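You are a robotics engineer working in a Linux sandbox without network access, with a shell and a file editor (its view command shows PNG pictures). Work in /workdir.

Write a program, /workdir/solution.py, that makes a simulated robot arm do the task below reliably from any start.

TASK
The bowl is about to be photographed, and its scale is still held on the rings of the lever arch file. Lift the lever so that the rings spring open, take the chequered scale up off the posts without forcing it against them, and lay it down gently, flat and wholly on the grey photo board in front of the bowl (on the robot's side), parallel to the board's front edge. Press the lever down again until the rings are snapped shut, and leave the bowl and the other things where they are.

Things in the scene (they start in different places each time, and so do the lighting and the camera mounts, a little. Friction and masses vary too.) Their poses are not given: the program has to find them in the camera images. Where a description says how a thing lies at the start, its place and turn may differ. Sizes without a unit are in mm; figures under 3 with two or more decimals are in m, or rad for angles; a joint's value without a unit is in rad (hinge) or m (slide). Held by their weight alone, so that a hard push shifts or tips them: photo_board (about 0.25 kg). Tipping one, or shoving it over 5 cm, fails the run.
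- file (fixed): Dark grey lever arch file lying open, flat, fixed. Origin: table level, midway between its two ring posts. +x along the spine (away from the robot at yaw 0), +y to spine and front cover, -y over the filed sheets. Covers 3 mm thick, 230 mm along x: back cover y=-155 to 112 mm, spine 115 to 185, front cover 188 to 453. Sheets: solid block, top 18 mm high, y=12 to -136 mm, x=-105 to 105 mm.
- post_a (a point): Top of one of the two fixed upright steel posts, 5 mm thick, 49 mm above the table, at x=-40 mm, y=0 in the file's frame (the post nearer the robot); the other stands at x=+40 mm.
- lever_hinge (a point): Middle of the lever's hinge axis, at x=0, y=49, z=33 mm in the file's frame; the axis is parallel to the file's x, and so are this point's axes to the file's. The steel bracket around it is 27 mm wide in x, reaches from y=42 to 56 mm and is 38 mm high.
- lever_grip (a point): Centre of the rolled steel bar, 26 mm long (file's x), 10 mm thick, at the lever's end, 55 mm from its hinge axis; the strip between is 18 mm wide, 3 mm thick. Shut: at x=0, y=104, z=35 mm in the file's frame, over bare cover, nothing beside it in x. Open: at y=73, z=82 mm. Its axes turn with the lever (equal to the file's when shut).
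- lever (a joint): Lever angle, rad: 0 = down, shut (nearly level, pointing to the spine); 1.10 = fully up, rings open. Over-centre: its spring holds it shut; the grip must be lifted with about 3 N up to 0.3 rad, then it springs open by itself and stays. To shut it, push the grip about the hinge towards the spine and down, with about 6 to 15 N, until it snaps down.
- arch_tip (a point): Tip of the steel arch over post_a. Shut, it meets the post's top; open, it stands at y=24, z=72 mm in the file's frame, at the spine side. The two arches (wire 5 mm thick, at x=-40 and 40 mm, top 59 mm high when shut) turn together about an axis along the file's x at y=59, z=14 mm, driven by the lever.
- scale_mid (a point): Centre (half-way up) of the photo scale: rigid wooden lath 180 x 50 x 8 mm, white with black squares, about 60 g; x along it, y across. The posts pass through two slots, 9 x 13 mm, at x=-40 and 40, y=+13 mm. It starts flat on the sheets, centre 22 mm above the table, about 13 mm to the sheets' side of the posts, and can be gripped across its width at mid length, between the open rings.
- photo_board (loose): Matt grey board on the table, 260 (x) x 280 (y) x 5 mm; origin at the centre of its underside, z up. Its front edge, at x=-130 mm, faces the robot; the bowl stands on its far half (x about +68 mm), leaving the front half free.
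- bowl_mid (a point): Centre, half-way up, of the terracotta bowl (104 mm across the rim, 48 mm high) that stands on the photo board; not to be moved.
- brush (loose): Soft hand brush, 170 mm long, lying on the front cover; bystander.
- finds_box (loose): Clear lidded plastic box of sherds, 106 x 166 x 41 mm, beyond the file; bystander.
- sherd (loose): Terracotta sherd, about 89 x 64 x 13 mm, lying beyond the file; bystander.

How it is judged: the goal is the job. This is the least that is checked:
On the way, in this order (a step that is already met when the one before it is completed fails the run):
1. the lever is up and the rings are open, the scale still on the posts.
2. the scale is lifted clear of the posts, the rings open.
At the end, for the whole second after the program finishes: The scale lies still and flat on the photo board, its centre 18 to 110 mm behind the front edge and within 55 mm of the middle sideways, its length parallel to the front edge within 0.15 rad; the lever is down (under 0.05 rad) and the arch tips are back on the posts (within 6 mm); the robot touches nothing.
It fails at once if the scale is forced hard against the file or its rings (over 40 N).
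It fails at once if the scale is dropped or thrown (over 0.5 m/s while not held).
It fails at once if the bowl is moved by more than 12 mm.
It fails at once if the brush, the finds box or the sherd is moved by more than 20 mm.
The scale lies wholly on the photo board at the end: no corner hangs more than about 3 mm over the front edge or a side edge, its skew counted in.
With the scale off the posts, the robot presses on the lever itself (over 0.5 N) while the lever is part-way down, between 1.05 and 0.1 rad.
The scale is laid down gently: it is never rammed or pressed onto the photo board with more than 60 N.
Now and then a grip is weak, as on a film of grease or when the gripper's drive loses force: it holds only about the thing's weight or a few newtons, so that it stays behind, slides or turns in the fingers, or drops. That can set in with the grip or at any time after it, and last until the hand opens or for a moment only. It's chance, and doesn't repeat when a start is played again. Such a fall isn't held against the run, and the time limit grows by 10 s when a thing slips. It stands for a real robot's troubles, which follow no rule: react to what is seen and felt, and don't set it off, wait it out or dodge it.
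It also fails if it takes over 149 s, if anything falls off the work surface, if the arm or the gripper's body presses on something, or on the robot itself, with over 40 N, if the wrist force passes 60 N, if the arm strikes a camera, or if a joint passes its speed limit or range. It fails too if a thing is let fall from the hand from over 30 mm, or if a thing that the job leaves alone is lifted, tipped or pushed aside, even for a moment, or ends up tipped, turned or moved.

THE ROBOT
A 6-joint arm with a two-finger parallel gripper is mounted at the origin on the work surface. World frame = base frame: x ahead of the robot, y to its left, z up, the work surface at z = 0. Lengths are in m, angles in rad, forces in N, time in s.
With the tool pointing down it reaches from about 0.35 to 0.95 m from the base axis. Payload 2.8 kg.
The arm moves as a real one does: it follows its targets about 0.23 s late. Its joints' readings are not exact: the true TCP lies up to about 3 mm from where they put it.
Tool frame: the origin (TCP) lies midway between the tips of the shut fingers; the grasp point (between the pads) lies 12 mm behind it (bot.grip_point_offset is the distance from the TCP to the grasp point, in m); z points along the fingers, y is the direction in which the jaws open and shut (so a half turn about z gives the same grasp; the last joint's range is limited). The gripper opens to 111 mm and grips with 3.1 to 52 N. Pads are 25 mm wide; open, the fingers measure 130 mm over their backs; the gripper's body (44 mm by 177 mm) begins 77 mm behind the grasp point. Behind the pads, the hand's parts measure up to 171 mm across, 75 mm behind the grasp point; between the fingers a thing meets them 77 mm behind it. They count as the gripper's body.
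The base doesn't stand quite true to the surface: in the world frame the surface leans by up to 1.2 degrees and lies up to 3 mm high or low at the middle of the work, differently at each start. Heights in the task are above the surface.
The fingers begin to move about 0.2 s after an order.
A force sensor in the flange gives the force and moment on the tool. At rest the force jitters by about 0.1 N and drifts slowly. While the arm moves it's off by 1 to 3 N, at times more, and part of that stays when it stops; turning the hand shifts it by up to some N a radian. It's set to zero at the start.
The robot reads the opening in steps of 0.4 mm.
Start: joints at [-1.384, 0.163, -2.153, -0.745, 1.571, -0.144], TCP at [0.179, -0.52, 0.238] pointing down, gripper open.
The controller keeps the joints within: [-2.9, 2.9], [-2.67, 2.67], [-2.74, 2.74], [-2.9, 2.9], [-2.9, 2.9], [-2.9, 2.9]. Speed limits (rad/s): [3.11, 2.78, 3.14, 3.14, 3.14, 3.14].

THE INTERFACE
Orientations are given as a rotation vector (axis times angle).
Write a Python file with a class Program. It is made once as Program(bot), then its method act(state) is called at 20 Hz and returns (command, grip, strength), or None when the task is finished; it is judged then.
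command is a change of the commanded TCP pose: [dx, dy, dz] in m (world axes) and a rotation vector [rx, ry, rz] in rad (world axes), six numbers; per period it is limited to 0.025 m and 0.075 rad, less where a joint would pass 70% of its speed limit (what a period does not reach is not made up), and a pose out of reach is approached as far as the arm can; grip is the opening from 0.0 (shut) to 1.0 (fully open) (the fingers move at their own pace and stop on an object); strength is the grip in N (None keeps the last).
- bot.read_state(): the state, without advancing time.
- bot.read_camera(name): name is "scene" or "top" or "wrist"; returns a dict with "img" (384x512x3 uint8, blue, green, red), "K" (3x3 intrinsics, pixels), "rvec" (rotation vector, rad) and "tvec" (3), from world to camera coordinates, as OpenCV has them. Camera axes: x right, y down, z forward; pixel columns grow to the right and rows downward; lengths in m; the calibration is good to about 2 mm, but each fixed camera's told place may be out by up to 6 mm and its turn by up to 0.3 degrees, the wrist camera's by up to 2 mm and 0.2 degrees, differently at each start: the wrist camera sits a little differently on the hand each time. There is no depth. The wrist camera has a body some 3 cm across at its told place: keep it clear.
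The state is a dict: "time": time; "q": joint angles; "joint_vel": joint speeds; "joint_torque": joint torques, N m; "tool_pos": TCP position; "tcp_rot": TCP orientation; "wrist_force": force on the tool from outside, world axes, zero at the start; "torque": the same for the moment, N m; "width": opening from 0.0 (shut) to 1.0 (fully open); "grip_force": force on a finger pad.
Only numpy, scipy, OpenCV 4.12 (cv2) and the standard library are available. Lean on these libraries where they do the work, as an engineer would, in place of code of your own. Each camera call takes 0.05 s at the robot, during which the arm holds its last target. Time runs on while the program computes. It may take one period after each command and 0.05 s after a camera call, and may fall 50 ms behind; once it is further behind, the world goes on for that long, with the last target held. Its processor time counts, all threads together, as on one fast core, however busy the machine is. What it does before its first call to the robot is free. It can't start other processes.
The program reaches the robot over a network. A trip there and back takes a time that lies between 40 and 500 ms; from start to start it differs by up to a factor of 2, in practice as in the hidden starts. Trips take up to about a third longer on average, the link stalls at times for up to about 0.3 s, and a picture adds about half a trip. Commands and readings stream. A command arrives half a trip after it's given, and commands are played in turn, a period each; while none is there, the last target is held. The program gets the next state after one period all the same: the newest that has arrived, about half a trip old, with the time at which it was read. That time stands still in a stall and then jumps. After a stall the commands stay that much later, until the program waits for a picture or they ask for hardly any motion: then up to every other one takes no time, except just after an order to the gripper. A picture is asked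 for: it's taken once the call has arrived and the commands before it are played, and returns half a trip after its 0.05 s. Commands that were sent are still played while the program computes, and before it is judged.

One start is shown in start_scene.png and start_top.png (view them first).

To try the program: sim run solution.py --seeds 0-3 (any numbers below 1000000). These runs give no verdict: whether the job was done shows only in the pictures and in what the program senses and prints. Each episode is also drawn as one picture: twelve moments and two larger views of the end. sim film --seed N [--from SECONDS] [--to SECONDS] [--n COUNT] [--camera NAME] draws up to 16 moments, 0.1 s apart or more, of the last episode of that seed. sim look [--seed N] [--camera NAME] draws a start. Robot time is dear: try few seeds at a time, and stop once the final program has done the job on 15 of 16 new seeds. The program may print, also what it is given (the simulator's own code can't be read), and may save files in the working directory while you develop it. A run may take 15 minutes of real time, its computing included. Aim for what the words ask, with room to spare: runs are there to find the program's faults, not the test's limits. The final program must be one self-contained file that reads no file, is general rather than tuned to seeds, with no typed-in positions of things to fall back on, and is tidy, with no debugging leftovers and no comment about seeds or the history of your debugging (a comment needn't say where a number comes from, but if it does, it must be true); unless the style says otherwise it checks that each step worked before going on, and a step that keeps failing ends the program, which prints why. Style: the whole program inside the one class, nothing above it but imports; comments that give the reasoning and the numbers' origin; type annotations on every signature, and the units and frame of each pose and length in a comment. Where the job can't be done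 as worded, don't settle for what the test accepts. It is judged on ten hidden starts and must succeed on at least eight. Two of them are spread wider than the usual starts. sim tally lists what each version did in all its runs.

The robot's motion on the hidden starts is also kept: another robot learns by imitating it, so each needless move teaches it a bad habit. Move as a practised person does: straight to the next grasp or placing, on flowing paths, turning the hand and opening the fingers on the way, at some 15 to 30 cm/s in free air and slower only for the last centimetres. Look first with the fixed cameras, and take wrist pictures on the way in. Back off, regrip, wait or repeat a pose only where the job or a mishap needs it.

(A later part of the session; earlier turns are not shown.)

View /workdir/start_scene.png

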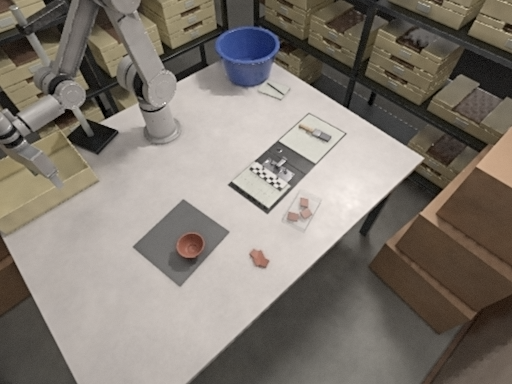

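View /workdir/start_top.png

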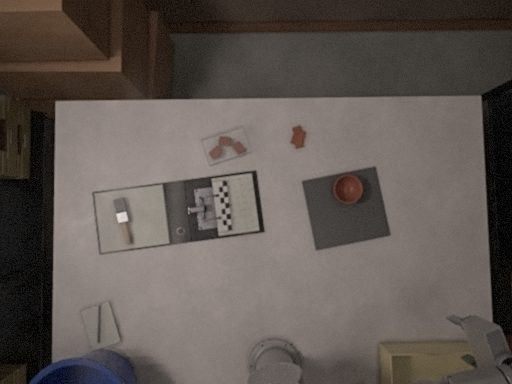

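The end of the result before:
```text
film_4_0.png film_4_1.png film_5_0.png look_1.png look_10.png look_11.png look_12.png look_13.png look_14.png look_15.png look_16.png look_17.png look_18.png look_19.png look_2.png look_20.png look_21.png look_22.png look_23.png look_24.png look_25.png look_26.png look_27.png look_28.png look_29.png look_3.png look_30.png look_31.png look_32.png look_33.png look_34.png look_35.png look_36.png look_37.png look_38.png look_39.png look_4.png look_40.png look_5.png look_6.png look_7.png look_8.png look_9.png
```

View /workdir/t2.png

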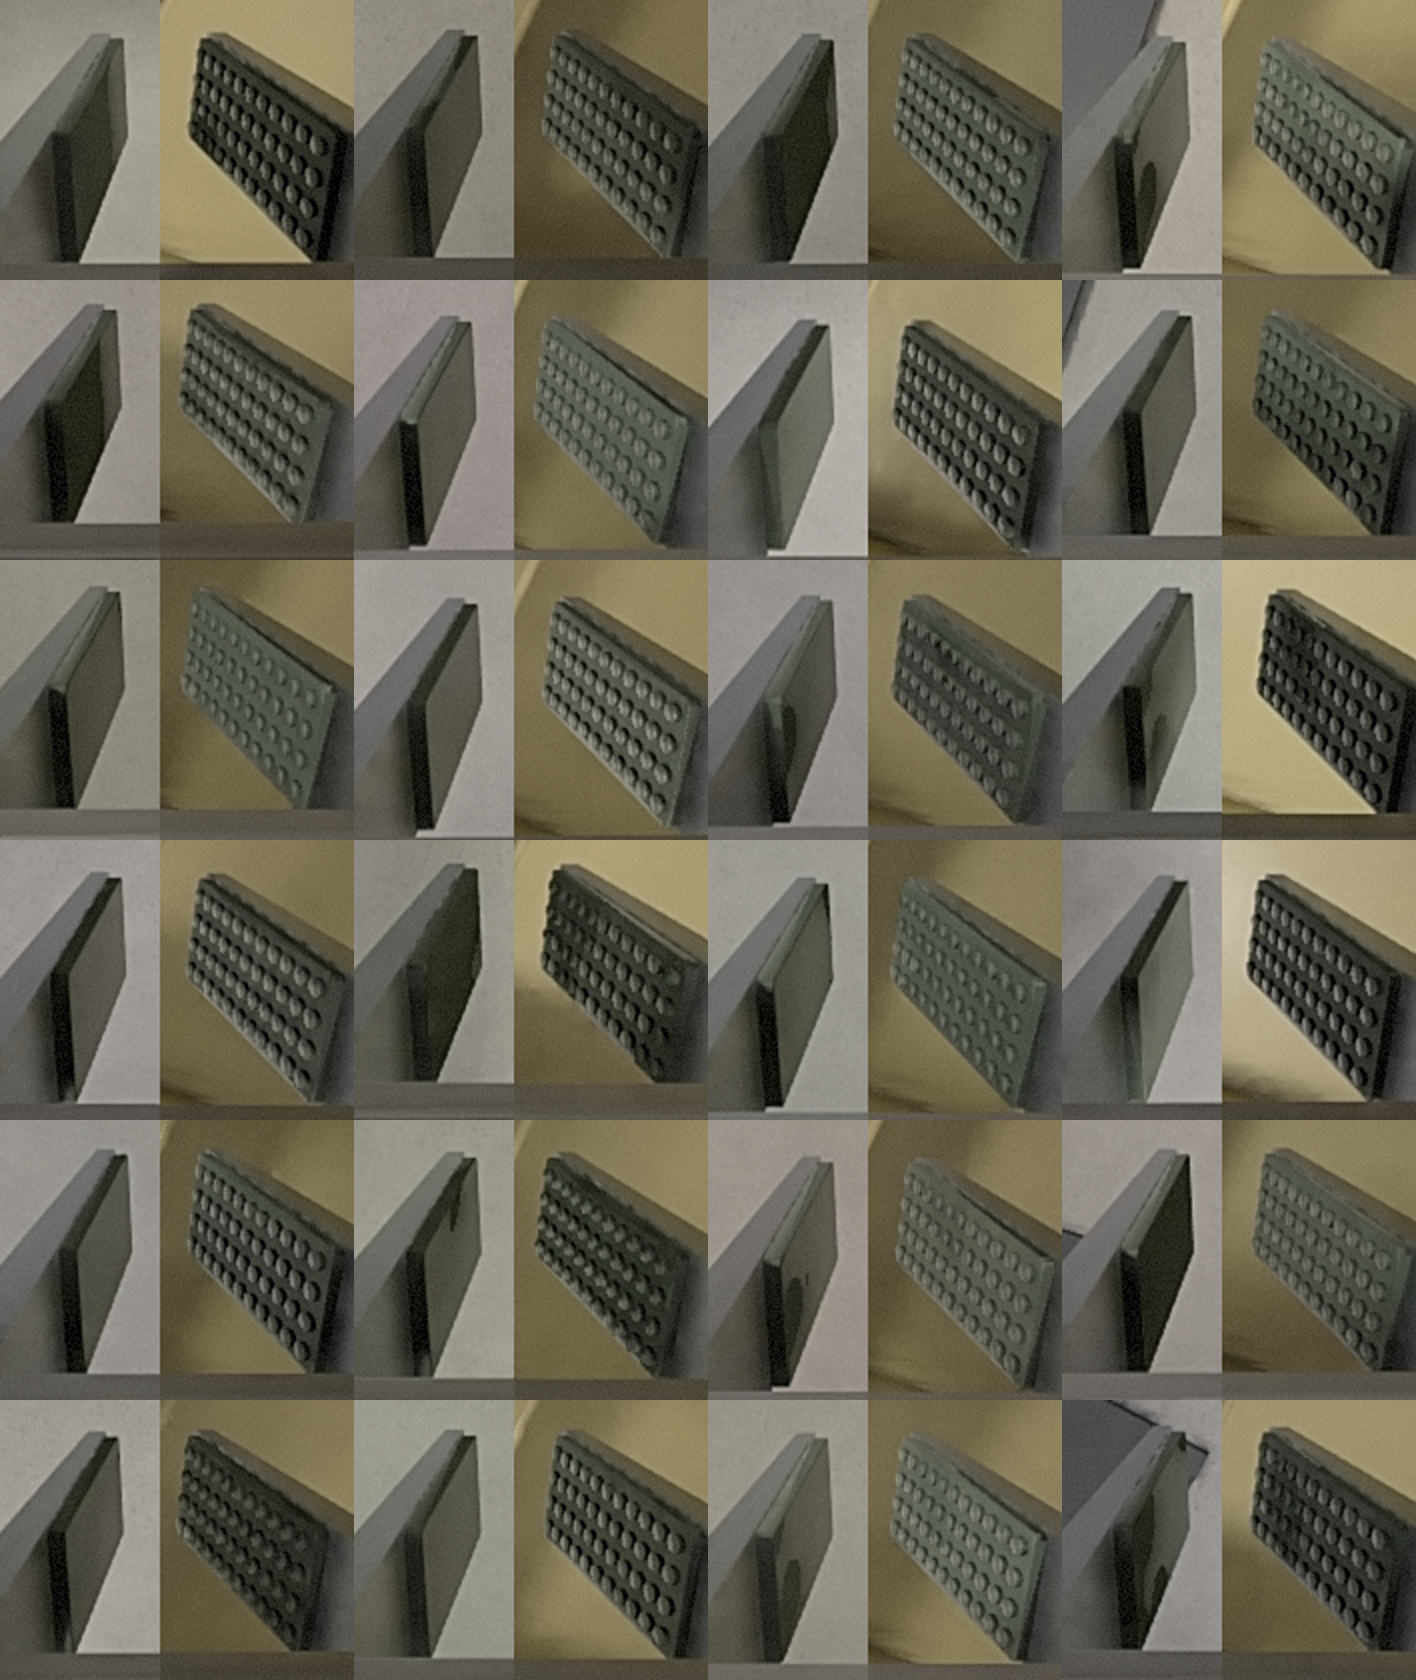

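```bash
cd /workdir; cat > kin.py <<'E'
import pickle,numpy as np,cv2
from scipy.spatial.transform import Rotation as R
from scipy.optimize import least_squares
log,pics=pickle.load(open('data/p1_00.pkl','rb'))
Q=np.array([s['q'] for s,_,_ in log]);P=np.array([s['tool_pos'] for s,_,_ in log]);T=np.array([s['time'] for s,_,_ in log])
Rt=R.from_rotvec([s['tcp_rot'] for s,_,_ in log]).as_matrix()
u=np.c_[np.cos(Q[:,0]),np.sin(Q[:,0])];r=(P[:,:2]*u).sum(1);lat=P[:,1]*u[:,0]-P[:,0]*u[:,1]
print('lat',lat.mean(),lat.std(), Q.std(0))
pitch=np.arctan2((Rt[:,:2,2]*u).sum(1),-Rt[:,2,2])
print(np.linalg.lstsq(np.c_[Q[:,1:4],np.ones(len(Q))],pitch,rcond=None)[:2])
for s3 in(1,-1):
  a=Q[:,1];b=a+s3*Q[:,2]
  A=np.c_[np.ones(len(Q)),np.exp(1j*a),np.exp(1j*b),np.exp(-1j*pitch)]
  x,res=np.linalg.lstsq(A,P[:,2]+1j*r,rcond=None)[:2];print(s3,np.round(x,4),res)
E
python3 kin.py
```

```text
lat 0.07899728958295338 0.00013919689169705592 [4.14894448e-01 2.43718322e-01 7.03571079e-02 2.51479759e-01
 6.00297368e-04 6.86808484e-01]
(array([-1.        ,  1.        , -1.        ,  1.57079633]), array([1.72866148e-28]))
1 [ 0.1927-0.1197j  0.0341+0.5832j  0.1371+0.3216j -0.129 +0.3365j] [0.00143484]
-1 [ 0.2974-0.j      0.4161-0.j      0.3506-0.j     -0.2319+0.2192j] [3.292003e-12]
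```

```bash
cd /workdir; cat >> kin.py <<'E'
def ik(p,rv):
    Rm=R.from_rotvec(rv).as_matrix(); rho=np.hypot(p[0],p[1]); r=np.sqrt(rho**2-.079**2)
    q1=np.arctan2(p[1],p[0])-np.arctan2(.079,r)
    pitch=np.arctan2(Rm[0,2]*np.cos(q1)+Rm[1,2]*np.sin(q1),-Rm[2,2])
    w=p[2]+1j*r-x[0]-x[3]*np.exp(-1j*pitch); a,b=x[1].real,x[2].real
    e=np.arccos((abs(w)**2-a*a-b*b)/(2*a*b)); q2=np.angle(w)-np.angle(a+b*np.exp(1j*e)); q3=-e
    return np.array([q1,q2,q3,-q2+q3+np.pi/2-pitch])
QC=np.array([ik(p,rv) for _,p,rv in log])
print(QC[0],Q[0])
V=np.array([s['joint_vel'] for s,_,_ in log])
D=12
for i in list(range(D,125,2))+list(range(125,245,1)): print(round(T[i],2),np.round((QC[i-D]-QC[i-D-1])*20,2),np.round((Q[i,:4]-QC[i-D])*1e3,1),np.round(V[i,:4],2))
E
python3 kin.py
```

```text
lat 0.07899728958295338 0.00013919689169705592 [4.14894448e-01 2.43718322e-01 7.03571079e-02 2.51479759e-01
 6.00297368e-04 6.86808484e-01]
(array([-1.        ,  1.        , -1.        ,  1.57079633]), array([1.72866148e-28]))
1 [ 0.1927-0.1197j  0.0341+0.5832j  0.1371+0.3216j -0.129 +0.3365j] [0.00143484]
-1 [ 0.2974-0.j      0.4161-0.j      0.3506-0.j     -0.2319+0.2192j] [3.292003e-12]
[-1.38414617  0.16311534 -2.15376228 -0.74447548] [-1.38440517  0.16307361 -2.15381731 -0.74448877  1.57080002 -0.1444209 ]
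1.15 [-25.52 -10.21   1.56  11.81] [-0.3 -0.  -0.1 -0. ] [-0.  0.  0.  0.]
1.25 [ 0.04 -0.02 -0.03 -0.01] [-2.4  1.3  2.1  0.6] [ 0.02 -0.01  0.   -0.  ]
1.35 [ 0.08 -0.05 -0.07 -0.02] [-3.6  2.   6.6  2.4] [ 0.09 -0.06 -0.07  0.  ]
1.45 [ 0.13 -0.08 -0.11 -0.03] [-3.4  1.4  5.6  3. ] [ 0.14 -0.09 -0.13 -0.05]
1.55 [ 0.17 -0.1  -0.13 -0.04] [-3.2  1.1  4.5  1.8] [ 0.18 -0.1  -0.14 -0.04]
1.65 [ 0.21 -0.11 -0.16 -0.04] [-3.6  1.3  4.5  1.5] [ 0.22 -0.11 -0.16 -0.05]
1.75 [ 0.26 -0.12 -0.17 -0.05] [-4.4  1.8  4.8  1.4] [ 0.25 -0.12 -0.16 -0.05]
1.85 [ 0.3  -0.13 -0.18 -0.05] [-5.6  2.2  5.6  1.6] [ 0.29 -0.12 -0.17 -0.05]
1.95 [ 0.34 -0.13 -0.18 -0.05] [-7.   2.5  6.1  1.8] [ 0.33 -0.13 -0.17 -0.05]
2.05 [ 0.37 -0.12 -0.17 -0.05] [-8.3  2.6  6.5  1.9] [ 0.37 -0.12 -0.17 -0.05]
2.15 [ 0.41 -0.11 -0.16 -0.05] [-9.6  2.5  6.6  2. ] [ 0.4  -0.11 -0.15 -0.04]
2.25 [ 0.44 -0.09 -0.14 -0.05] [-10.9   2.2   6.5   2. ] [ 0.43 -0.09 -0.14 -0.04]
2.35 [ 0.47 -0.07 -0.12 -0.04] [-12.1   1.7   6.1   2.1] [ 0.46 -0.07 -0.11 -0.04]
2.45 [ 0.49 -0.05 -0.09 -0.04] [-13.2   1.    5.6   2.1] [ 0.48 -0.05 -0.09 -0.04]
2.55 [ 0.5  -0.02 -0.06 -0.04] [-14.1   0.2   5.    2.1] [ 0.5  -0.02 -0.06 -0.04]
2.65 [ 0.51  0.01 -0.03 -0.04] [-14.9  -0.9   4.1   2.2] [ 0.51  0.   -0.03 -0.04]
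2.75 [ 0.51  0.04  0.01 -0.04] [-15.4  -4.2   3.1   2.4] [ 0.51  0.    0.   -0.04]
2.85 [ 0.51  0.07  0.04 -0.03] [-15.7 -10.    0.2   2.2] [ 0.5   0.02 -0.   -0.03]
2.95 [ 0.49  0.09  0.07 -0.03] [-15.8 -13.5  -5.7   2.2] [ 0.49  0.08  0.   -0.03]
3.05 [ 0.47  0.11  0.09 -0.02] [-15.6 -14.2  -9.8   2.6] [ 0.47  0.12  0.09 -0.02]
3.15 [ 0.45  0.13  0.11 -0.02] [-15.2 -14.6 -10.5   2.4] [ 0.45  0.13  0.11 -0.02]
3.25 [ 0.42  0.14  0.13 -0.01] [-14.5 -15.2 -11.3   2.3] [ 0.42  0.14  0.12 -0.01]
3.35 [ 0.38  0.14  0.14 -0.  ] [-13.6 -15.7 -12.1   2.2] [ 0.38  0.14  0.14 -0.  ]
3.45 [0.34 0.14 0.14 0.  ] [-12.6 -15.9 -12.7   2. ] [ 0.34  0.14  0.14 -0.  ]
4.22 [0.3  0.13 0.14 0.01] [80.5 39.2 45.5  1.5] [0.01 0.   0.01 0.02]
4.32 [0.25 0.12 0.13 0.01] [54.8 27.1 32.9  2.9] [0.   0.   0.01 0.01]
4.42 [0.2  0.1  0.11 0.01] [33.6 16.7 21.4  2.5] [0.   0.   0.   0.01]
4.52 [0.15 0.08 0.09 0.01] [17.3  8.5 11.8  1.9] [0. 0. 0. 0.]
4.62 [0.1  0.05 0.06 0.01] [6.1 2.6 4.9 1.3] [0. 0. 0. 0.]
4.72 [0.04 0.02 0.03 0.  ] [ 0.6 -0.5  1.3  0.9] [ 0.01  0.   -0.    0.  ]
4.82 [ 0.02  0.   -0.01 -0.01] [ 1.3 -0.7  1.1  1.2] [ 0.05  0.01 -0.    0.  ]
4.92 [ 0.1   0.02 -0.02 -0.04] [ 0.8 -0.8  3.   4.5] [ 0.11  0.02 -0.    0.  ]
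5.02 [ 0.17  0.03 -0.04 -0.07] [-0.7 -1.   6.4  9.1] [ 0.17  0.03  0.   -0.09]
5.12 [ 0.24  0.05 -0.04 -0.09] [-2.4 -1.2  8.3  6.6] [ 0.24  0.05 -0.05 -0.1 ]
5.22 [ 0.3   0.07 -0.04 -0.11] [-4.4 -1.7  8.   7.9] [ 0.29  0.07 -0.04 -0.11]
5.32 [ 0.34  0.1  -0.03 -0.13] [-6.4 -2.4  8.3  8.8] [ 0.34  0.1  -0.02 -0.12]
5.42 [ 0.39  0.12 -0.01 -0.14] [-8.4 -3.2  8.3  9.7] [ 0.38  0.12 -0.01 -0.13]
5.52 [ 0.42  0.15  0.01 -0.14] [-10.   -4.1   7.5  10.3] [ 0.41  0.15 -0.   -0.13]
5.62 [ 0.44  0.18  0.05 -0.13] [-11.4  -5.1   3.8  10.8] [ 0.43  0.18  0.   -0.13]
5.72 [ 0.45  0.2   0.08 -0.12] [-12.5  -6.1  -2.4  11.4] [ 0.44  0.2   0.05 -0.11]
5.82 [ 0.45  0.22  0.11 -0.11] [-13.2  -6.9  -4.   11.5] [ 0.44  0.22  0.12 -0.11]
5.92 [ 0.44  0.24  0.15 -0.09] [-13.6  -7.8  -4.9  11.3] [ 0.43  0.23  0.14 -0.09]
6.02 [ 0.42  0.25  0.17 -0.07] [-13.6  -8.4  -6.1  11.1] [ 0.42  0.24  0.17 -0.07]
6.12 [ 0.39  0.25  0.2  -0.05] [-13.3  -8.8  -7.2  10.6] [ 0.39  0.24  0.19 -0.05]
6.22 [ 0.36  0.24  0.21 -0.03] [-12.7  -9.   -8.3  10. ] [ 0.36  0.24  0.2  -0.03]
6.98 [ 0.32  0.23  0.21 -0.01] [89.5 67.  72.5  7.1] [ 0.01  0.    0.02 -0.02]
7.08 [0.28 0.2  0.2  0.  ] [61.5 46.5 53.1  7. ] [0.   0.   0.01 0.  ]
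7.18 [0.23 0.17 0.18 0.01] [38.  28.8 34.7  6.3] [ 0.  0.  0. -0.]
7.28 [0.17 0.14 0.15 0.01] [19.6 14.6 19.2  5.1] [0. 0. 0. 0.]
7.38 [0.11 0.09 0.1  0.01] [6.9 4.5 7.8 3.9] [ 0.  0.  0. -0.]
7.48 [0.05 0.04 0.05 0.01] [ 0.3 -0.8  1.7  3.2] [ 0.  0.  0. -0.]
8.25 [0. 0. 0. 0.] [-0.4 -1.4  1.   3.1] [ 0. -0.  0. -0.]
8.35 [0. 0. 0. 0.] [-0.4 -1.4  0.9  3.1] [-0.  0. -0.  0.]
8.45 [0. 0. 0. 0.] [-0.4 -1.4  0.9  3.1] [-0. -0.  0. -0.]
8.55 [0. 0. 0. 0.] [-0.4 -1.4  1.   3.1] [-0. -0. -0. -0.]
8.65 [0. 0. 0. 0.] [-0.4 -1.4  1.   3.1] [-0.  0.  0. -0.]
8.75 [0. 0. 0. 0.] [-0.4 -0.5  1.   0.6] [-0.    0.04  0.   -0.1 ]
8.8 [0. 0. 0. 0.] [-0.4  3.3  1.  -7.2] [ 0.    0.12 -0.   -0.22]
8.85 [ 0.    0.15 -0.04 -0.19] [ -0.4   4.7   3.1 -11.8] [-0.    0.23  0.   -0.34]
8.9 [ 0.    0.38 -0.1  -0.48] [-0.4  0.3  8.  -7.3] [-0.    0.35 -0.02 -0.44]
8.95 [ 0.    0.53 -0.12 -0.65] [-0.4 -6.6 11.6  2.1] [ 0.    0.43 -0.07 -0.48]
9.0 [ 0.    0.59 -0.11 -0.7 ] [ -0.4 -13.8  13.2  13.7] [-0.    0.46 -0.08 -0.45]
9.05 [ 0.    0.56 -0.08 -0.63] [ -0.4 -19.6  13.6  24.7] [-0.    0.41 -0.06 -0.37]
9.1 [ 0.    0.41 -0.04 -0.46] [ -0.4 -22.   13.   31.4] [-0.    0.31 -0.05 -0.28]
9.15 [ 0.    0.16 -0.01 -0.17] [ -0.4 -17.2  11.3  28.3] [-0.    0.2  -0.05 -0.2 ]
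10.52 [0. 0. 0. 0.] [-0.4 -1.9  0.6  3. ] [ 0. -0. -0.  0.]
10.58 [0. 0. 0. 0.] [-0.4 -1.9  0.6  3. ] [-0. -0.  0.  0.]
10.62 [0. 0. 0. 0.] [-0.4 -1.9  0.6  3. ] [-0. -0.  0.  0.]
10.68 [0. 0. 0. 0.] [-0.4 -1.9  0.6  3. ] [ 0.  0.  0. -0.]
10.72 [0. 0. 0. 0.] [-0.4 -1.9  0.6  3. ] [ 0. -0.  0.  0.]
10.78 [0. 0. 0. 0.] [-0.4 -1.9  0.6  3. ] [-0. -0. -0. -0.]
10.82 [0. 0. 0. 0.] [-0.4 -1.9  0.6  3. ] [ 0.  0. -0.  0.]
10.88 [0. 0. 0. 0.] [-0.4 -1.9  0.6  3. ] [ 0. -0.  0.  0.]
10.92 [0. 0. 0. 0.] [-0.4 -1.9  0.6  3. ] [-0.  0.  0.  0.]
10.98 [0. 0. 0. 0.] [-0.4 -1.9  0.6  3. ] [-0.  0. -0.  0.]
11.02 [0. 0. 0. 0.] [-0.4 -1.9  0.5  3. ] [-0. -0. -0. -0.]
11.08 [0. 0. 0. 0.] [-0.4 -1.9  0.2  3. ] [ 0.   -0.   -0.01 -0.  ]
11.12 [-0.   -0.   -0.01 -0.  ] [-0.2 -1.6 -0.1  3.1] [ 0.   -0.   -0.02 -0.  ]
11.18 [-0.01 -0.01 -0.02 -0.01] [ 0.4 -0.9 -0.1  3.5] [ 0.    0.   -0.03 -0.01]
11.22 [-0.02 -0.02 -0.04 -0.01] [ 1.4  0.3 -0.   2.6] [-0.    0.   -0.04 -0.03]
11.28 [-0.03 -0.03 -0.05 -0.02] [2.8 1.9 0.3 2.4] [ 0.   -0.   -0.05 -0.02]
11.32 [-0.03 -0.04 -0.06 -0.02] [4.5 3.9 0.6 2.5] [-0.    0.   -0.06 -0.02]
11.38 [-0.04 -0.05 -0.07 -0.03] [6.6 6.3 0.9 2.6] [ 0.   -0.   -0.07 -0.02]
11.42 [-0.05 -0.05 -0.08 -0.03] [8.3 8.4 1.2 2.8] [-0.02 -0.02 -0.08 -0.03]
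11.48 [-0.05 -0.06 -0.09 -0.03] [9.3 9.6 1.5 2.9] [-0.04 -0.05 -0.09 -0.03]
11.52 [-0.06 -0.07 -0.1  -0.04] [ 9.7 10.2  1.9  2.9] [-0.06 -0.06 -0.1  -0.04]
11.58 [-0.06 -0.07 -0.11 -0.04] [10.  10.3  2.3  2.8] [-0.06 -0.08 -0.11 -0.04]
11.62 [-0.07 -0.08 -0.12 -0.04] [10.2 10.3  2.6  2.8] [-0.07 -0.08 -0.11 -0.04]
11.68 [-0.07 -0.08 -0.12 -0.04] [10.4 10.3  2.9  2.8] [-0.07 -0.08 -0.12 -0.04]
11.72 [-0.08 -0.09 -0.13 -0.04] [10.6 10.4  3.1  2.7] [-0.07 -0.08 -0.13 -0.05]
11.78 [-0.08 -0.09 -0.13 -0.04] [10.7 10.6  3.3  2.7] [-0.08 -0.09 -0.13 -0.04]
11.82 [-0.08 -0.09 -0.14 -0.04] [10.9 10.7  3.5  2.6] [-0.08 -0.09 -0.14 -0.05]
11.88 [-0.09 -0.09 -0.14 -0.04] [11.  10.9  3.7  2.5] [-0.09 -0.09 -0.14 -0.05]
11.92 [-0.09 -0.1  -0.14 -0.04] [11.1 11.   3.8  2.3] [-0.09 -0.09 -0.14 -0.05]
11.98 [-0.09 -0.1  -0.14 -0.04] [11.3 11.2  3.9  2.2] [-0.09 -0.1  -0.14 -0.05]
12.02 [-0.09 -0.1  -0.14 -0.04] [11.3 11.3  4.   2.1] [-0.09 -0.1  -0.14 -0.05]
12.08 [-0.09 -0.1  -0.14 -0.04] [11.4 11.3  4.   1.9] [-0.09 -0.1  -0.14 -0.05]
12.12 [-0.09 -0.1  -0.14 -0.04] [11.5 11.4  4.   1.8] [-0.09 -0.1  -0.14 -0.04]
12.18 [-0.09 -0.1  -0.14 -0.04] [11.5 11.4  4.   1.6] [-0.09 -0.1  -0.14 -0.04]
12.22 [-0.09 -0.1  -0.13 -0.04] [11.6 11.5  4.   1.4] [-0.09 -0.09 -0.13 -0.04]
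12.28 [-0.09 -0.09 -0.13 -0.04] [11.6 11.5  3.9  1.3] [-0.09 -0.09 -0.13 -0.04]
12.32 [-0.09 -0.09 -0.13 -0.04] [11.6 11.4  3.8  1.1] [-0.09 -0.09 -0.13 -0.04]
12.38 [-0.09 -0.09 -0.12 -0.03] [11.6 11.4  3.8  0.9] [-0.09 -0.09 -0.12 -0.04]
12.42 [-0.08 -0.09 -0.12 -0.03] [11.5 11.4  3.7  0.8] [-0.08 -0.08 -0.12 -0.03]
12.48 [-0.08 -0.08 -0.11 -0.03] [11.5 11.3  3.5  0.6] [-0.08 -0.08 -0.11 -0.03]
12.52 [-0.08 -0.08 -0.1  -0.03] [11.4 11.2  3.4  0.5] [-0.08 -0.08 -0.1  -0.03]
12.58 [-0.07 -0.07 -0.1  -0.02] [11.3 11.1  3.2  0.3] [-0.07 -0.07 -0.1  -0.03]
12.62 [-0.07 -0.07 -0.09 -0.02] [11.2 11.   3.   0.2] [-0.07 -0.07 -0.09 -0.02]
12.68 [-0.06 -0.06 -0.08 -0.02] [11.1 10.9  2.9  0. ] [-0.06 -0.06 -0.08 -0.02]
12.72 [-0.06 -0.05 -0.07 -0.02] [10.9 10.7  2.7 -0.1] [-0.06 -0.05 -0.07 -0.02]
12.78 [-0.05 -0.05 -0.06 -0.01] [10.7 10.5  2.4 -0.2] [-0.05 -0.05 -0.06 -0.02]
12.82 [-0.04 -0.04 -0.05 -0.01] [10.6 10.4  2.2 -0.3] [-0.04 -0.04 -0.05 -0.01]
12.88 [-0.03 -0.03 -0.04 -0.01] [10.4 10.2  1.9 -0.4] [-0.03 -0.03 -0.04 -0.01]
12.92 [-0.02 -0.02 -0.03 -0.01] [10.2  9.9  1.7 -0.5] [-0.02 -0.02 -0.03 -0.01]
12.98 [-0.02 -0.01 -0.02 -0.  ] [ 9.7  9.5  1.3 -0.6] [-0.03 -0.02 -0.02 -0.  ]
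13.02 [-0.01 -0.   -0.01 -0.  ] [ 8.4  8.4  0.7 -0.6] [-0.03 -0.03 -0.01 -0.  ]
14.4 [0. 0. 0. 0.] [-0.8 -1.2 -0.8 -1. ] [-0. -0.  0. -0.]
14.45 [0. 0. 0. 0.] [-0.8 -1.2 -0.8 -1. ] [ 0. -0. -0. -0.]
14.5 [0. 0. 0. 0.] [-0.8 -1.2 -0.8 -1. ] [ 0. -0. -0.  0.]
14.55 [0. 0. 0. 0.] [-0.8 -1.2 -0.8 -1. ] [-0.  0. -0. -0.]
14.6 [0. 0. 0. 0.] [-0.8 -1.2 -0.8 -1. ] [0. 0. 0. 0.]
14.65 [0. 0. 0. 0.] [-0.8 -1.2 -0.8 -1. ] [ 0.  0. -0.  0.]
14.7 [0. 0. 0. 0.] [-0.8 -1.2 -0.8 -1. ] [ 0. -0. -0. -0.]
14.75 [0. 0. 0. 0.] [-0.8 -1.2 -0.8 -1. ] [-0.  0.  0. -0.]
14.8 [0. 0. 0. 0.] [-0.8 -1.2 -0.8 -1. ] [ 0.  0. -0. -0.]
14.85 [0. 0. 0. 0.] [-0.8 -1.2 -0.8 -1. ] [-0. -0. -0.  0.]
14.9 [0. 0. 0. 0.] [-1.1 -1.2 -0.8 -1.4] [-0.02  0.   -0.   -0.04]
14.95 [0. 0. 0. 0.] [-2.8 -1.2 -0.9 -5.2] [-0.05  0.   -0.01 -0.11]
15.0 [-0.05  0.07 -0.01 -0.08] [-4.1 -3.3 -1.2 -8.7] [-0.1   0.07 -0.02 -0.19]
15.05 [-0.14  0.2  -0.03 -0.23] [-3.5 -6.9 -0.9 -8.4] [-0.15  0.19 -0.02 -0.26]
15.1 [-0.21  0.31 -0.03 -0.34] [-1.9 -9.8 -0.3 -5.7] [-0.2   0.31 -0.02 -0.32]
15.15 [-0.27  0.4  -0.03 -0.43] [  0.2 -11.8   0.3  -1.6] [-0.24  0.4  -0.01 -0.37]
15.2 [-0.31  0.47 -0.01 -0.48] [  2.5 -13.6   0.7   3. ] [-0.27  0.45 -0.   -0.41]
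15.25 [-0.33  0.51  0.01 -0.5 ] [  4.7 -15.7   0.4   7.1] [-0.29  0.48  0.   -0.43]
15.3 [-0.33  0.53  0.03 -0.5 ] [  6.6 -17.9  -0.9  10.8] [-0.3   0.48 -0.   -0.42]
15.35 [-0.33  0.52  0.05 -0.47] [  8.2 -19.9  -3.4  13.6] [-0.29  0.47  0.   -0.4 ]
15.4 [-0.3   0.48  0.07 -0.42] [  9.3 -21.3  -6.7  15.7] [-0.26  0.44 -0.   -0.35]
15.45 [-0.26  0.42  0.07 -0.35] [  9.9 -21.9 -10.3  16.9] [-0.23  0.38 -0.   -0.29]
15.5 [-0.2   0.33  0.07 -0.27] [ 10.1 -21.6 -12.8  17.4] [-0.17  0.3   0.04 -0.22]
15.55 [-0.13  0.22  0.05 -0.17] [  9.3 -19.9 -12.6  16.3] [-0.12  0.21  0.06 -0.16]
15.6 [-0.05  0.08  0.02 -0.06] [  6.9 -15.4 -10.5  12.4] [-0.08  0.13  0.06 -0.12]
15.65 [0. 0. 0. 0.] [  4.  -10.6  -7.8   7.5] [-0.04  0.07  0.05 -0.08]
15.7 [0. 0. 0. 0.] [ 2.4 -8.2 -5.9  4.3] [-0.02  0.03  0.03 -0.05]
15.75 [0. 0. 0. 0.] [ 1.4 -7.1 -4.5  2.2] [-0.01  0.01  0.02 -0.03]
15.8 [0. 0. 0. 0.] [ 0.9 -6.5 -3.6  0.9] [-0.01  0.01  0.02 -0.02]
16.52 [0. 0. 0. 0.] [-0.8 -1.2 -0.9 -1.3] [-0. -0. -0. -0.]
16.57 [0. 0. 0. 0.] [-0.8 -1.1 -0.9 -1.4] [-0.  0. -0. -0.]
16.62 [0. 0. 0. 0.] [-0.8 -1.1 -0.9 -1.4] [-0.  0. -0.  0.]
16.67 [0. 0. 0. 0.] [-0.8 -1.1 -0.9 -1.4] [0. 0. 0. 0.]
16.72 [0. 0. 0. 0.] [-0.8 -1.1 -0.9 -1.4] [ 0.  0.  0. -0.]
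16.77 [0. 0. 0. 0.] [-0.8 -1.1 -0.9 -1.4] [-0.  0. -0. -0.]
16.82 [0. 0. 0. 0.] [-0.8 -1.  -0.9 -1.4] [ 0. -0. -0.  0.]
16.87 [0. 0. 0. 0.] [-0.8 -1.  -0.9 -1.3] [-0. -0.  0. -0.]
16.92 [0. 0. 0. 0.] [-0.8 -1.  -0.9 -1.4] [-0.  0. -0.  0.]
16.97 [0. 0. 0. 0.] [-0.8 -1.  -0.9 -1.4] [ 0.  0.  0. -0.]
17.02 [0. 0. 0. 0.] [-0.8 -1.  -0.9 -1.4] [-0.  0.  0. -0.]
17.07 [0. 0. 0. 0.] [-0.8 -1.  -0.9 -1.4] [-0.  0. -0.  0.]
17.12 [0. 0. 0. 0.] [-0.8 -1.  -0.9 -1.3] [-0.  0.  0.  0.]
17.17 [0. 0. 0. 0.] [-0.8 -1.  -0.9 -1.4] [-0.  0.  0. -0.]
17.22 [0. 0. 0. 0.] [-0.9 -1.  -0.9 -1.3] [ 0.  0. -0. -0.]
17.27 [0. 0. 0. 0.] [-0.8 -0.9 -0.9 -1.4] [ 0.  0. -0. -0.]
17.32 [ 0.    0.01  0.   -0.01] [-0.8 -1.  -0.9 -1.1] [-0.  0.  0.  0.]
17.37 [ 0.    0.01  0.   -0.01] [-0.8 -1.1 -0.9 -0.8] [-0.    0.01  0.    0.  ]
17.42 [ 0.    0.01  0.   -0.01] [-0.8 -1.1 -0.9 -0.5] [-0.    0.01  0.    0.  ]
17.47 [ 0.    0.01  0.   -0.01] [-0.8 -1.1 -0.9 -0.8] [ 0.    0.01  0.   -0.03]
17.52 [ 0.    0.01  0.   -0.01] [-0.8 -1.1 -0.9 -1.7] [ 0.    0.01 -0.   -0.01]
17.57 [ 0.    0.01  0.   -0.01] [-0.8 -1.1 -1.  -1.7] [-0.    0.01 -0.   -0.  ]
17.62 [ 0.    0.01  0.   -0.01] [-0.8 -1.1 -1.  -1.5] [-0.    0.01 -0.   -0.  ]
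17.67 [ 0.    0.01  0.   -0.01] [-0.8 -1.1 -1.  -1.4] [-0.    0.01  0.   -0.  ]
17.72 [ 0.    0.01  0.   -0.01] [-0.8 -1.1 -1.  -1.4] [-0.    0.    0.   -0.01]
17.77 [ 0.    0.01  0.   -0.01] [-0.9 -1.1 -1.1 -1.3] [ 0.    0.01  0.   -0.  ]
17.82 [ 0.    0.01  0.   -0.01] [-0.8 -1.2 -1.1 -1.3] [-0.    0.01  0.   -0.01]
17.87 [ 0.    0.01  0.   -0.01] [-0.8 -1.2 -1.1 -1.3] [ 0.    0.01 -0.   -0.01]
17.92 [ 0.    0.01  0.   -0.01] [-0.8 -1.2 -1.2 -1.3] [ 0.    0.01 -0.   -0.01]
17.97 [ 0.    0.01  0.   -0.01] [-0.8 -1.2 -1.2 -1.3] [-0.    0.01 -0.   -0.01]
18.02 [ 0.    0.01  0.   -0.01] [-0.8 -1.2 -1.2 -1.3] [-0.    0.01 -0.   -0.  ]
18.07 [ 0.    0.01  0.   -0.01] [-0.8 -1.2 -1.3 -1.2] [ 0.    0.01  0.   -0.01]
```

```bash
cd /workdir; cat > probe2.py <<'E'
exec(open('/workdir/probe1.py').read())
Base=Program
class Program(Base):
    def lin(self,d,v):
        n=int(round(abs(d)/v*20))
        for i in range(n): yield self.step(self.p+[0,0,d/n],self.r)
    def run(self):
        yield from self.move([.57,-.2,.16],down(0),.35)
        for v in (.08,.04,.02,.01):
            yield from self.lin(-.035,max(v,.02))
            yield from self.wait(.8)
            yield from self.lin(.035,v)
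            yield from self.wait(.8)
        yield from self.wait(.5)
E
sim run probe2.py --seeds 2; python3 - <<'E'
import pickle,numpy as np
from scipy.spatial.transform import Rotation as R
log,pics=pickle.load(open('data/p1_01.pkl','rb'))
for s,p,r in log[45::2]: print(round(s['time'],2),np.round(p[2]*1e3,1),np.round((s['tool_pos']-[.57,-.2,0])*1e3,1),np.round((R.from_rotvec(s['tcp_rot'])*R.from_rotvec(r).inv()).as_rotvec()*1e3),np.round(s['wrist_force'],1))
E
```

```text
seed 2: ran (21.97 s)
  peaks (forces smoothed over 0.04 s; joint_speed as a share of its limit): {'wrist_N': 0.7, 'joint_speed': 0.22}
seed 2 drawn, picture: /workdir/pics/film_6_2.png
1 run
2.08 152.2 [-51.4 -38.6 171.6] [   0.    0. -153.] [ 0.4  2.3 -0.3]
2.18 144.4 [-34.8 -24.9 168.4] [  -0.   -1. -101.] [ 0.6  5.1 -0.2]
2.28 136.7 [-20.9 -14.3 166.1] [ -1.  -2. -59.] [ 1.5  2.  -0.4]
2.38 128.9 [-10.1  -7.4 164.3] [ -2.  -4. -29.] [-1.2  2.   0.1]
2.48 125.0 [ -4.7  -3.3 161.2] [ -1.  -3. -13.] [-0.2  2.3 -0.2]
2.58 125.0 [ -2.7  -1.5 155.9] [ 0. -0. -6.] [-0.8  2.7  0.4]
2.68 125.0 [ -0.6  -1.5 149.9] [-1. -2. -3.] [-1.3  2.2  0.5]
2.78 125.0 [  1.4  -2.1 143.4] [-2. -4. -2.] [-0.2  3.  -1.1]
2.88 125.0 [  2.7  -2.4 136.5] [-3. -6. -1.] [-1.2  3.  -0.3]
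2.98 125.0 [  1.2  -1.5 129.4] [-1. -2. -1.] [-0.1  2.  -0.6]
3.08 125.0 [  0.5  -1.  126.8] [-0. -1. -0.] [-0.2  1.7  0.1]
3.18 125.0 [  0.6  -0.9 126.8] [-1. -2. -0.] [0.  1.8 0.5]
3.28 128.9 [  0.6  -0.9 126.8] [-1. -3. -0.] [0.1 1.7 0.4]
3.38 136.7 [  0.5  -0.8 126.8] [-2. -3. -0.] [0.2 1.6 0.6]
3.48 144.4 [  0.4  -0.6 126.6] [-1. -3.  0.] [0.1 1.9 0.7]
3.58 152.2 [  0.2  -0.4 125.9] [-0. -2. -0.] [0.1 1.6 0.9]
3.68 160.0 [ 1.000e-01 -4.000e-01  1.256e+02] [ 0. -2. -0.] [0.2 1.4 1.2]
3.78 160.0 [  0.   -0.3 125.7] [ 0. -1. -0.] [0.2 2.1 1.4]
3.88 160.0 [ -2.3   0.8 127.7] [ 4.  6. -0.] [-0.4  2.8  0.1]
3.98 160.0 [ -3.2   1.3 135.5] [ 4.  7. -0.] [ 0.6  3.5 -1.1]
4.08 160.0 [ -1.5   0.4 146.5] [ 1.  1. -0.] [ 0.2  1.2 -0.2]
4.18 160.0 [-1.000e-01 -2.000e-01  1.554e+02] [-1. -3. -0.] [-2.4  2.6  1.1]
4.28 160.0 [  0.2  -0.4 159.4] [-1. -4. -0.] [0.7 2.7 0.4]
4.38 160.0 [-1.000e-01 -3.000e-01  1.597e+02] [-0. -2. -0.] [0.7 2.3 0.2]
4.48 160.0 [ -0.3  -0.2 159.5] [ 1. -1.  0.] [0.7 2.8 0.4]
4.58 156.1 [ -0.2  -0.2 159.5] [ 1. -0. -0.] [0.8 3.  0.7]
4.68 152.2 [ -0.2  -0.2 159.5] [ 1. -0. -0.] [0.7 2.5 0.5]
4.78 148.3 [ -0.   -0.3 160.2] [ 0. -1. -0.] [ 1.   2.8 -0.1]
4.88 144.4 [ 1.000e-01 -4.000e-01  1.607e+02] [-0. -2. -0.] [1.  2.4 0.2]
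4.98 140.6 [ 1.000e-01 -4.000e-01  1.607e+02] [-0. -2.  0.] [ 0.7  2.4 -0.4]
5.08 136.7 [ 1.000e-01 -4.000e-01  1.607e+02] [-0. -2. -0.] [ 0.7  2.6 -0.5]
5.18 132.8 [  2.   -1.3 160.2] [-3. -8. -0.] [-0.2  2.  -0.2]
5.28 128.9 [  3.   -1.9 156.1] [-4. -9. -0.] [-0.2  2.3  0.8]
5.38 125.0 [  1.9  -1.3 149.6] [-2. -5. -0.] [-0.9  3.  -1. ]
5.48 125.0 [  1.   -0.8 144.2] [-0. -2. -0.] [-0.9  2.8 -0.1]
5.58 125.0 [  0.6  -0.7 140. ] [-0. -2. -0.] [-1.6  3.4  0.7]
5.68 125.0 [  0.5  -0.6 136.1] [-0. -2. -0.] [0.3 1.8 0.1]
5.78 125.0 [  0.3  -0.5 132.1] [-0. -2. -0.] [-0.4  2.6  1.4]
5.88 125.0 [ 1.000e-01 -4.000e-01  1.283e+02] [ 0. -1. -0.] [0.  1.3 0.2]
5.98 125.0 [-1.000e-01 -3.000e-01  1.262e+02] [ 1. -0. -0.] [-0.5  2.6  0.2]
6.08 125.0 [ 1.000e-01 -4.000e-01  1.259e+02] [ 0. -1.  0.] [-0.6  2.6  0. ]
6.18 125.0 [  0.2  -0.4 126.1] [-0. -2. -0.] [-0.4  2.9  0.2]
6.28 128.9 [  0.2  -0.5 126.1] [-0. -2. -0.] [-0.2  2.6  0.1]
6.38 132.8 [  0.2  -0.5 126.1] [-0. -2. -0.] [-0.1  2.5  0.3]
6.48 136.7 [  0.2  -0.5 126.2] [-0. -2. -0.] [-0.1  2.4  0.2]
6.58 140.6 [  0.2  -0.4 126. ] [-0. -2. -0.] [ 0.1  2.3 -0.2]
6.68 144.4 [  0.2  -0.4 125.8] [-0. -2. -0.] [-0.5  2.7 -0.2]
6.78 148.3 [ 1.000e-01 -4.000e-01  1.258e+02] [-0. -2. -0.] [ 0.1  2.2 -0.1]
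6.88 152.2 [ -1.5   0.4 126.3] [ 3.  4. -0.] [0.5 2.5 0.4]
6.98 156.1 [ -2.3   0.8 130.6] [ 3.  5. -0.] [0.2 1.8 0.6]
7.08 160.0 [ -2.4   0.9 136. ] [ 2.  3. -0.] [-0.9  2.4 -0.4]
7.18 160.0 [ -1.2   0.3 141.6] [ 1.  0. -0.] [-0.8  2.3  0.5]
7.28 160.0 [ -0.6  -0.  146. ] [ 0. -1. -0.] [-1.   1.8  0.7]
7.38 160.0 [ -0.3  -0.2 150. ] [ 0. -1. -0.] [-0.5  2.9 -0.6]
7.48 160.0 [ -0.2  -0.2 154. ] [ 0. -1. -0.] [-0.7  2.4 -0.8]
7.58 160.0 [ 1.000e-01 -4.000e-01  1.579e+02] [-0. -2. -0.] [-0.1  2.1  0.6]
7.68 160.0 [  0.2  -0.5 160. ] [-1. -3. -0.] [-0.4  1.5 -0.5]
7.78 160.0 [ 1.000e-01 -4.000e-01  1.603e+02] [-0. -2. -0.] [-0.8  2.2 -1. ]
7.88 160.0 [ -0.   -0.3 160.1] [ 0. -1. -0.] [-0.5  1.9 -0.9]
7.98 158.0 [ -0.   -0.3 160.1] [ 0. -1.  0.] [-0.3  2.1 -0.9]
8.08 156.0 [ -0.   -0.3 160.1] [ 0. -1. -0.] [-0.4  2.3 -0.7]
8.18 154.0 [ -0.   -0.3 160.1] [ 0. -1. -0.] [-0.3  1.8 -0.8]
8.28 152.0 [-1.000e-01 -5.000e-01  1.602e+02] [-0. -1. -0.] [-0.6  2.2 -0.7]
8.38 150.0 [ -0.   -0.5 160.5] [-1. -1. -0.] [-0.6  2.  -0.5]
8.48 148.0 [ -0.   -0.5 160.5] [-1. -1. -0.] [-0.1  2.1 -0.7]
8.58 146.0 [  0.2  -0.6 160.7] [-1. -2. -0.] [-0.3  2.  -1.7]
8.68 144.0 [  1.7  -1.4 160.7] [-4. -7. -0.] [-0.   2.4  0.2]
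8.78 142.0 [  2.2  -1.6 157.8] [-3. -7. -0.] [-0.1  1.7 -0.6]
8.88 140.0 [  2.2  -1.6 154.5] [-3. -6. -0.] [-0.1  2.4 -0. ]
8.98 138.0 [  1.1  -1.1 150.9] [-1. -3. -0.] [-0.3  2.3  0.2]
9.08 136.0 [  0.7  -0.9 148.4] [-1. -2. -0.] [-0.3  2.5 -0.1]
9.18 134.0 [  0.4  -0.7 146.3] [-1. -2. -0.] [-0.1  1.8 -0.4]
9.28 132.0 [  0.3  -0.7 144.1] [-1. -2. -0.] [ 0.   1.5 -0.2]
9.38 130.0 [  0.2  -0.6 142. ] [-1. -2. -0.] [-1.1  2.4  0.7]
9.48 128.0 [ 1.000e-01 -6.000e-01  1.399e+02] [-1. -1. -0.] [-0.9  2.3  0.2]
9.58 126.0 [ 1.000e-01 -6.000e-01  1.378e+02] [-1. -1. -0.] [-0.4  2.   0.1]
9.68 125.0 [ 1.000e-01 -6.000e-01  1.359e+02] [-1. -1. -0.] [0.2 2.2 0.4]
9.78 125.0 [ 1.000e-01 -5.000e-01  1.338e+02] [-1. -1. -0.] [-0.8  2.2  0.3]
9.88 125.0 [  0.   -0.5 131.8] [-1. -1. -0.] [-0.4  2.4 -0.8]
9.98 125.0 [  0.   -0.5 129.8] [-1. -1.  0.] [-0.5  1.8  0.1]
10.08 125.0 [  0.   -0.5 127.8] [-1. -1. -0.] [-0.3  2.3 -0.1]
10.18 125.0 [-1.000e-01 -5.000e-01  1.263e+02] [-0. -1. -0.] [-0.6  1.6 -0.4]
10.28 125.0 [-1.000e-01 -5.000e-01  1.258e+02] [-0. -1. -0.] [-0.2  2.1 -0.2]
10.38 125.0 [  0.   -0.5 125.8] [-1. -1. -0.] [-0.3  2.4 -0. ]
10.48 126.0 [ 1.000e-01 -6.000e-01  1.259e+02] [-1. -2. -0.] [-0.3  1.9 -0.5]
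10.58 128.0 [ 1.000e-01 -6.000e-01  1.259e+02] [-1. -2. -0.] [-0.   1.5 -0.4]
10.68 130.0 [ 1.000e-01 -6.000e-01  1.259e+02] [-1. -2. -0.] [-0.5  1.9 -0.5]
10.78 132.0 [ 1.000e-01 -6.000e-01  1.259e+02] [-1. -2. -0.] [-0.3  2.1 -0.3]
10.88 134.0 [ 1.000e-01 -6.000e-01  1.259e+02] [-1. -2. -0.] [-0.5  1.7 -0.4]
10.98 136.0 [ 1.000e-01 -6.000e-01  1.259e+02] [-1. -2. -0.] [-0.2  2.  -0.3]
11.08 138.0 [ 1.000e-01 -6.000e-01  1.259e+02] [-1. -2. -0.] [-0.3  1.5 -0.2]
11.18 140.0 [ -0.7   0.  125.5] [ 2.  2. -0.] [-0.1  2.  -0.4]
11.28 142.0 [ -1.4   0.4 127.5] [ 2.  3. -0.] [-1.1  3.   0.9]
11.38 144.0 [ -1.7   0.5 130.8] [ 2.  2. -0.] [-0.7  1.2 -0.5]
11.48 146.0 [ -2.1   0.7 133.3] [ 2.  2. -0.] [-0.4  1.9 -0.2]
11.58 148.0 [ -1.4   0.4 136. ] [ 1.  1. -0.] [-0.   2.4 -1.7]
11.68 150.0 [ -0.7   0.  138.6] [ 1. -0. -0.] [-0.5  1.7 -0.7]
11.78 152.0 [-4.000e-01 -1.000e-01  1.409e+02] [ 1. -1. -0.] [0.4 2.  0.6]
11.88 154.0 [ -0.2  -0.2 143.1] [ 0. -1. -0.] [-0.1  1.8 -0.1]
11.98 156.0 [-1.000e-01 -3.000e-01  1.453e+02] [ 0. -1. -0.] [-0.5  2.6  0.5]
12.08 158.0 [ -0.   -0.3 147.3] [ 0. -1. -0.] [ 0.2  2.3 -0.7]
12.18 160.0 [ 1.000e-01 -3.000e-01  1.494e+02] [ 0. -2. -0.] [ 0.3  2.8 -0.4]
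12.28 160.0 [ 1.000e-01 -4.000e-01  1.514e+02] [ 0. -2. -0.] [-0.2  1.9 -0. ]
12.38 160.0 [ 1.000e-01 -4.000e-01  1.534e+02] [ 0. -2. -0.] [-0.4  2.3  0.1]
12.48 160.0 [ 1.000e-01 -4.000e-01  1.554e+02] [ 0. -2. -0.] [-0.1  1.5 -0.6]
12.58 160.0 [ 1.000e-01 -4.000e-01  1.574e+02] [ 0. -2. -0.] [-0.4  1.7 -1. ]
12.68 160.0 [  0.2  -0.4 159.3] [-0. -2. -0.] [-0.8  1.8  0.6]
12.78 160.0 [  0.2  -0.4 160.3] [-0. -2. -0.] [-0.3  2.5 -0.1]
12.88 160.0 [ 1.000e-01 -4.000e-01  1.605e+02] [-0. -2. -0.] [-0.7  2.2 -0.1]
12.98 160.0 [  0.   -0.4 160.4] [ 0. -1. -0.] [-0.7  1.8 -0.4]
13.08 158.0 [  0.   -0.3 160.4] [ 0. -1.  0.] [-0.4  1.9 -0.5]
13.18 156.0 [  0.   -0.3 160.4] [ 0. -1. -0.] [-0.7  2.  -0.3]
13.28 154.0 [  0.   -0.4 160.4] [ 0. -1. -0.] [-0.5  1.9 -0.2]
13.38 152.0 [  0.   -0.3 160.4] [ 0. -1.  0.] [-0.8  1.9 -0.1]
13.48 150.0 [  0.   -0.3 160.3] [ 0. -1. -0.] [-0.7  1.8 -0. ]
13.58 148.0 [  0.   -0.3 160.4] [ 0. -1. -0.] [-0.7  1.8 -0.1]
13.68 146.0 [  0.3  -0.5 160.6] [-0. -2. -0.] [-0.4  2.1 -0.4]
13.78 144.0 [  1.7  -1.2 160.7] [-3. -7. -0.] [-0.1  2.  -0.3]
13.88 142.0 [  2.3  -1.5 157.9] [-3. -7. -0.] [-0.4  2.6  0. ]
13.98 140.0 [  2.3  -1.5 154.5] [-2. -6. -0.] [-0.1  2.9 -0.2]
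14.08 138.0 [  1.2  -0.9 150.9] [-1. -3. -0.] [ 0.1  2.4 -0.1]
14.18 136.0 [  0.7  -0.7 148.4] [-0. -3. -0.] [0.4 2.2 0.4]
14.28 134.0 [  0.5  -0.6 146.3] [-0. -2.  0.] [-0.5  2.5 -0.3]
14.38 132.0 [  0.4  -0.5 144.1] [-0. -2. -0.] [-0.   2.2  0.1]
14.48 130.0 [  0.2  -0.5 142. ] [-0. -2. -0.] [-0.4  2.   0.4]
14.58 128.0 [  0.2  -0.4 139.9] [-0. -2. -0.] [-0.7  3.4  0.4]
14.68 126.0 [  0.2  -0.4 137.9] [ 0. -2. -0.] [-0.   2.3  0.2]
14.78 125.0 [ 1.000e-01 -4.000e-01  1.358e+02] [ 0. -2. -0.] [-0.9  2.7 -0.1]
14.88 125.0 [ 1.000e-01 -4.000e-01  1.338e+02] [ 0. -2. -0.] [-0.5  2.4  0. ]
14.98 125.0 [ 1.000e-01 -4.000e-01  1.318e+02] [ 0. -2.  0.] [-1.   2.5  0.4]
15.08 125.0 [ 1.000e-01 -4.000e-01  1.298e+02] [ 0. -2. -0.] [-1.2  3.1  0.4]
15.18 125.0 [ 1.000e-01 -4.000e-01  1.278e+02] [ 0. -2.  0.] [-1.3  2.8  0.4]
15.28 125.0 [ -0.   -0.3 126.3] [ 0. -1. -0.] [-0.6  2.6  0.3]
15.38 125.0 [ -0.   -0.3 125.7] [ 0. -1. -0.] [-0.1  2.9  0.2]
15.48 125.0 [ 1.000e-01 -4.000e-01  1.258e+02] [ 0. -2. -0.] [-0.2  2.6  1. ]
15.58 125.5 [  0.2  -0.4 125.9] [-0. -2.  0.] [-0.2  2.9  0.7]
15.68 126.5 [ 1.000e-01 -6.000e-01  1.259e+02] [-1. -2. -0.] [0.1 2.8 0.7]
15.78 127.5 [ 1.000e-01 -6.000e-01  1.259e+02] [-1. -2. -0.] [-0.1  2.7  0.7]
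15.88 128.5 [ 1.000e-01 -6.000e-01  1.259e+02] [-1. -2. -0.] [0.  2.7 0.4]
15.98 129.5 [ 1.000e-01 -6.000e-01  1.259e+02] [-1. -2.  0.] [-0.   2.8  0.5]
16.08 130.5 [ 1.000e-01 -6.000e-01  1.259e+02] [-1. -2. -0.] [-0.3  2.8  0.7]
16.18 131.5 [ 1.000e-01 -6.000e-01  1.259e+02] [-1. -2. -0.] [-0.1  2.5  0.6]
16.28 132.5 [ 1.000e-01 -6.000e-01  1.259e+02] [-1. -2. -0.] [-0.   2.8  0.4]
16.38 133.5 [ -0.4  -0.3 125.4] [ 0.  0. -0.] [-0.4  2.1  0.5]
16.48 134.5 [ -1.1   0.  126. ] [ 1.  3. -0.] [0.2 1.9 0.2]
16.58 135.5 [ -1.1   0.  128.2] [ 1.  2. -0.] [-0.5  2.6  0. ]
16.68 136.5 [-1.2e+00  1.0e-01  1.3e+02] [ 1.  1. -0.] [-0.7  2.1 -0.8]
16.78 137.5 [ -1.5   0.2 131.1] [ 1.  1. -0.] [-0.9  1.4 -0.7]
16.88 138.5 [ -1.8   0.4 131.9] [ 1.  2. -0.] [-0.7  1.5 -0.1]
16.98 139.5 [-1.200e+00  1.000e-01  1.334e+02] [ 1.  1. -0.] [-0.1  2.  -1.4]
17.08 140.5 [ -0.6  -0.2 134.9] [-0. -0. -0.] [-0.3  3.1 -0.5]
17.18 141.5 [ -0.3  -0.4 136.2] [-0. -1. -0.] [-1.3  2.  -0.9]
17.28 142.5 [ -0.2  -0.4 137.3] [-0. -1. -0.] [-0.4  2.3 -0.4]
17.38 143.5 [-1.000e-01 -5.000e-01  1.384e+02] [-0. -1. -0.] [-0.9  2.8 -0.4]
17.48 144.5 [-1.000e-01 -5.000e-01  1.394e+02] [-1. -1. -0.] [-0.1  2.2 -1.5]
17.58 145.5 [ -0.   -0.5 140.5] [-1. -1. -0.] [-0.1  2.  -0.5]
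17.68 146.5 [  0.   -0.5 141.5] [-1. -1. -0.] [-0.4  2.2 -0.9]
17.78 147.5 [  0.   -0.5 142.5] [-1. -1.  0.] [-1.   2.4 -0.4]
17.88 148.5 [  0.   -0.5 143.5] [-1. -1. -0.] [-0.6  2.3 -0.5]
17.98 149.5 [  0.   -0.5 144.5] [-1. -1.  0.] [-0.6  2.7 -0.1]
18.08 150.5 [  0.   -0.5 145.5] [-1. -1. -0.] [-0.1  2.4  0.2]
18.18 151.5 [  0.   -0.5 146.5] [-1. -1. -0.] [0.2 2.4 0.2]
18.28 152.5 [  0.   -0.5 147.5] [-1. -1. -0.] [0.1 3.  0.5]
18.38 153.5 [  0.   -0.5 148.5] [-1. -1. -0.] [0.1 2.6 0.4]
18.48 154.5 [  0.   -0.5 149.5] [-1. -1.  0.] [-0.4  2.9 -0.2]
18.58 155.5 [  0.   -0.5 150.5] [-1. -1. -0.] [-0.7  3.1 -0.4]
18.68 156.5 [ 1.000e-01 -4.000e-01  1.515e+02] [ 0. -2. -0.] [ 0.3  2.1 -0.3]
18.78 157.5 [ 1.000e-01 -4.000e-01  1.525e+02] [ 0. -2. -0.] [-0.1  3.  -0.2]
18.88 158.5 [ 1.000e-01 -4.000e-01  1.535e+02] [ 0. -2. -0.] [-0.1  2.7 -0.7]
18.98 159.5 [ 1.000e-01 -4.000e-01  1.545e+02] [ 0. -2. -0.] [-0.7  3.3 -0.7]
19.08 160.0 [ 1.000e-01 -4.000e-01  1.555e+02] [ 0. -2. -0.] [-0.7  2.4 -0.8]
19.18 160.0 [ 1.000e-01 -4.000e-01  1.565e+02] [ 0. -2. -0.] [-0.6  2.9 -0.9]
19.28 160.0 [ 1.000e-01 -4.000e-01  1.575e+02] [ 0. -2. -0.] [-0.4  2.6 -0.2]
19.38 160.0 [ 1.000e-01 -4.000e-01  1.585e+02] [ 0. -2. -0.] [ 0.3  2.4 -1. ]
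19.48 160.0 [ 1.000e-01 -4.000e-01  1.595e+02] [ 0. -2. -0.] [-0.2  2.7 -1. ]
19.58 160.0 [  0.2  -0.4 160.3] [-0. -2. -0.] [-1.   2.6 -0.5]
19.68 160.0 [ 1.000e-01 -4.000e-01  1.605e+02] [-0. -2. -0.] [-0.9  2.5 -0.4]
19.78 160.0 [ 1.000e-01 -4.000e-01  1.605e+02] [ 0. -2. -0.] [-0.8  2.4 -0.4]
19.88 160.0 [ 1.000e-01 -4.000e-01  1.605e+02] [ 0. -1. -0.] [-0.8  2.6 -0.3]
19.98 160.0 [ 1.000e-01 -4.000e-01  1.605e+02] [ 0. -1. -0.] [-0.7  2.6 -0.5]
20.08 160.0 [ 1.000e-01 -4.000e-01  1.605e+02] [ 0. -1. -0.] [-0.6  2.6 -0.5]
20.18 160.0 [ 1.000e-01 -3.000e-01  1.605e+02] [ 0. -1. -0.] [-1.   2.6 -0.5]
20.28 160.0 [ 1.000e-01 -4.000e-01  1.605e+02] [ 0. -1. -0.] [-0.8  2.4 -0.8]
```

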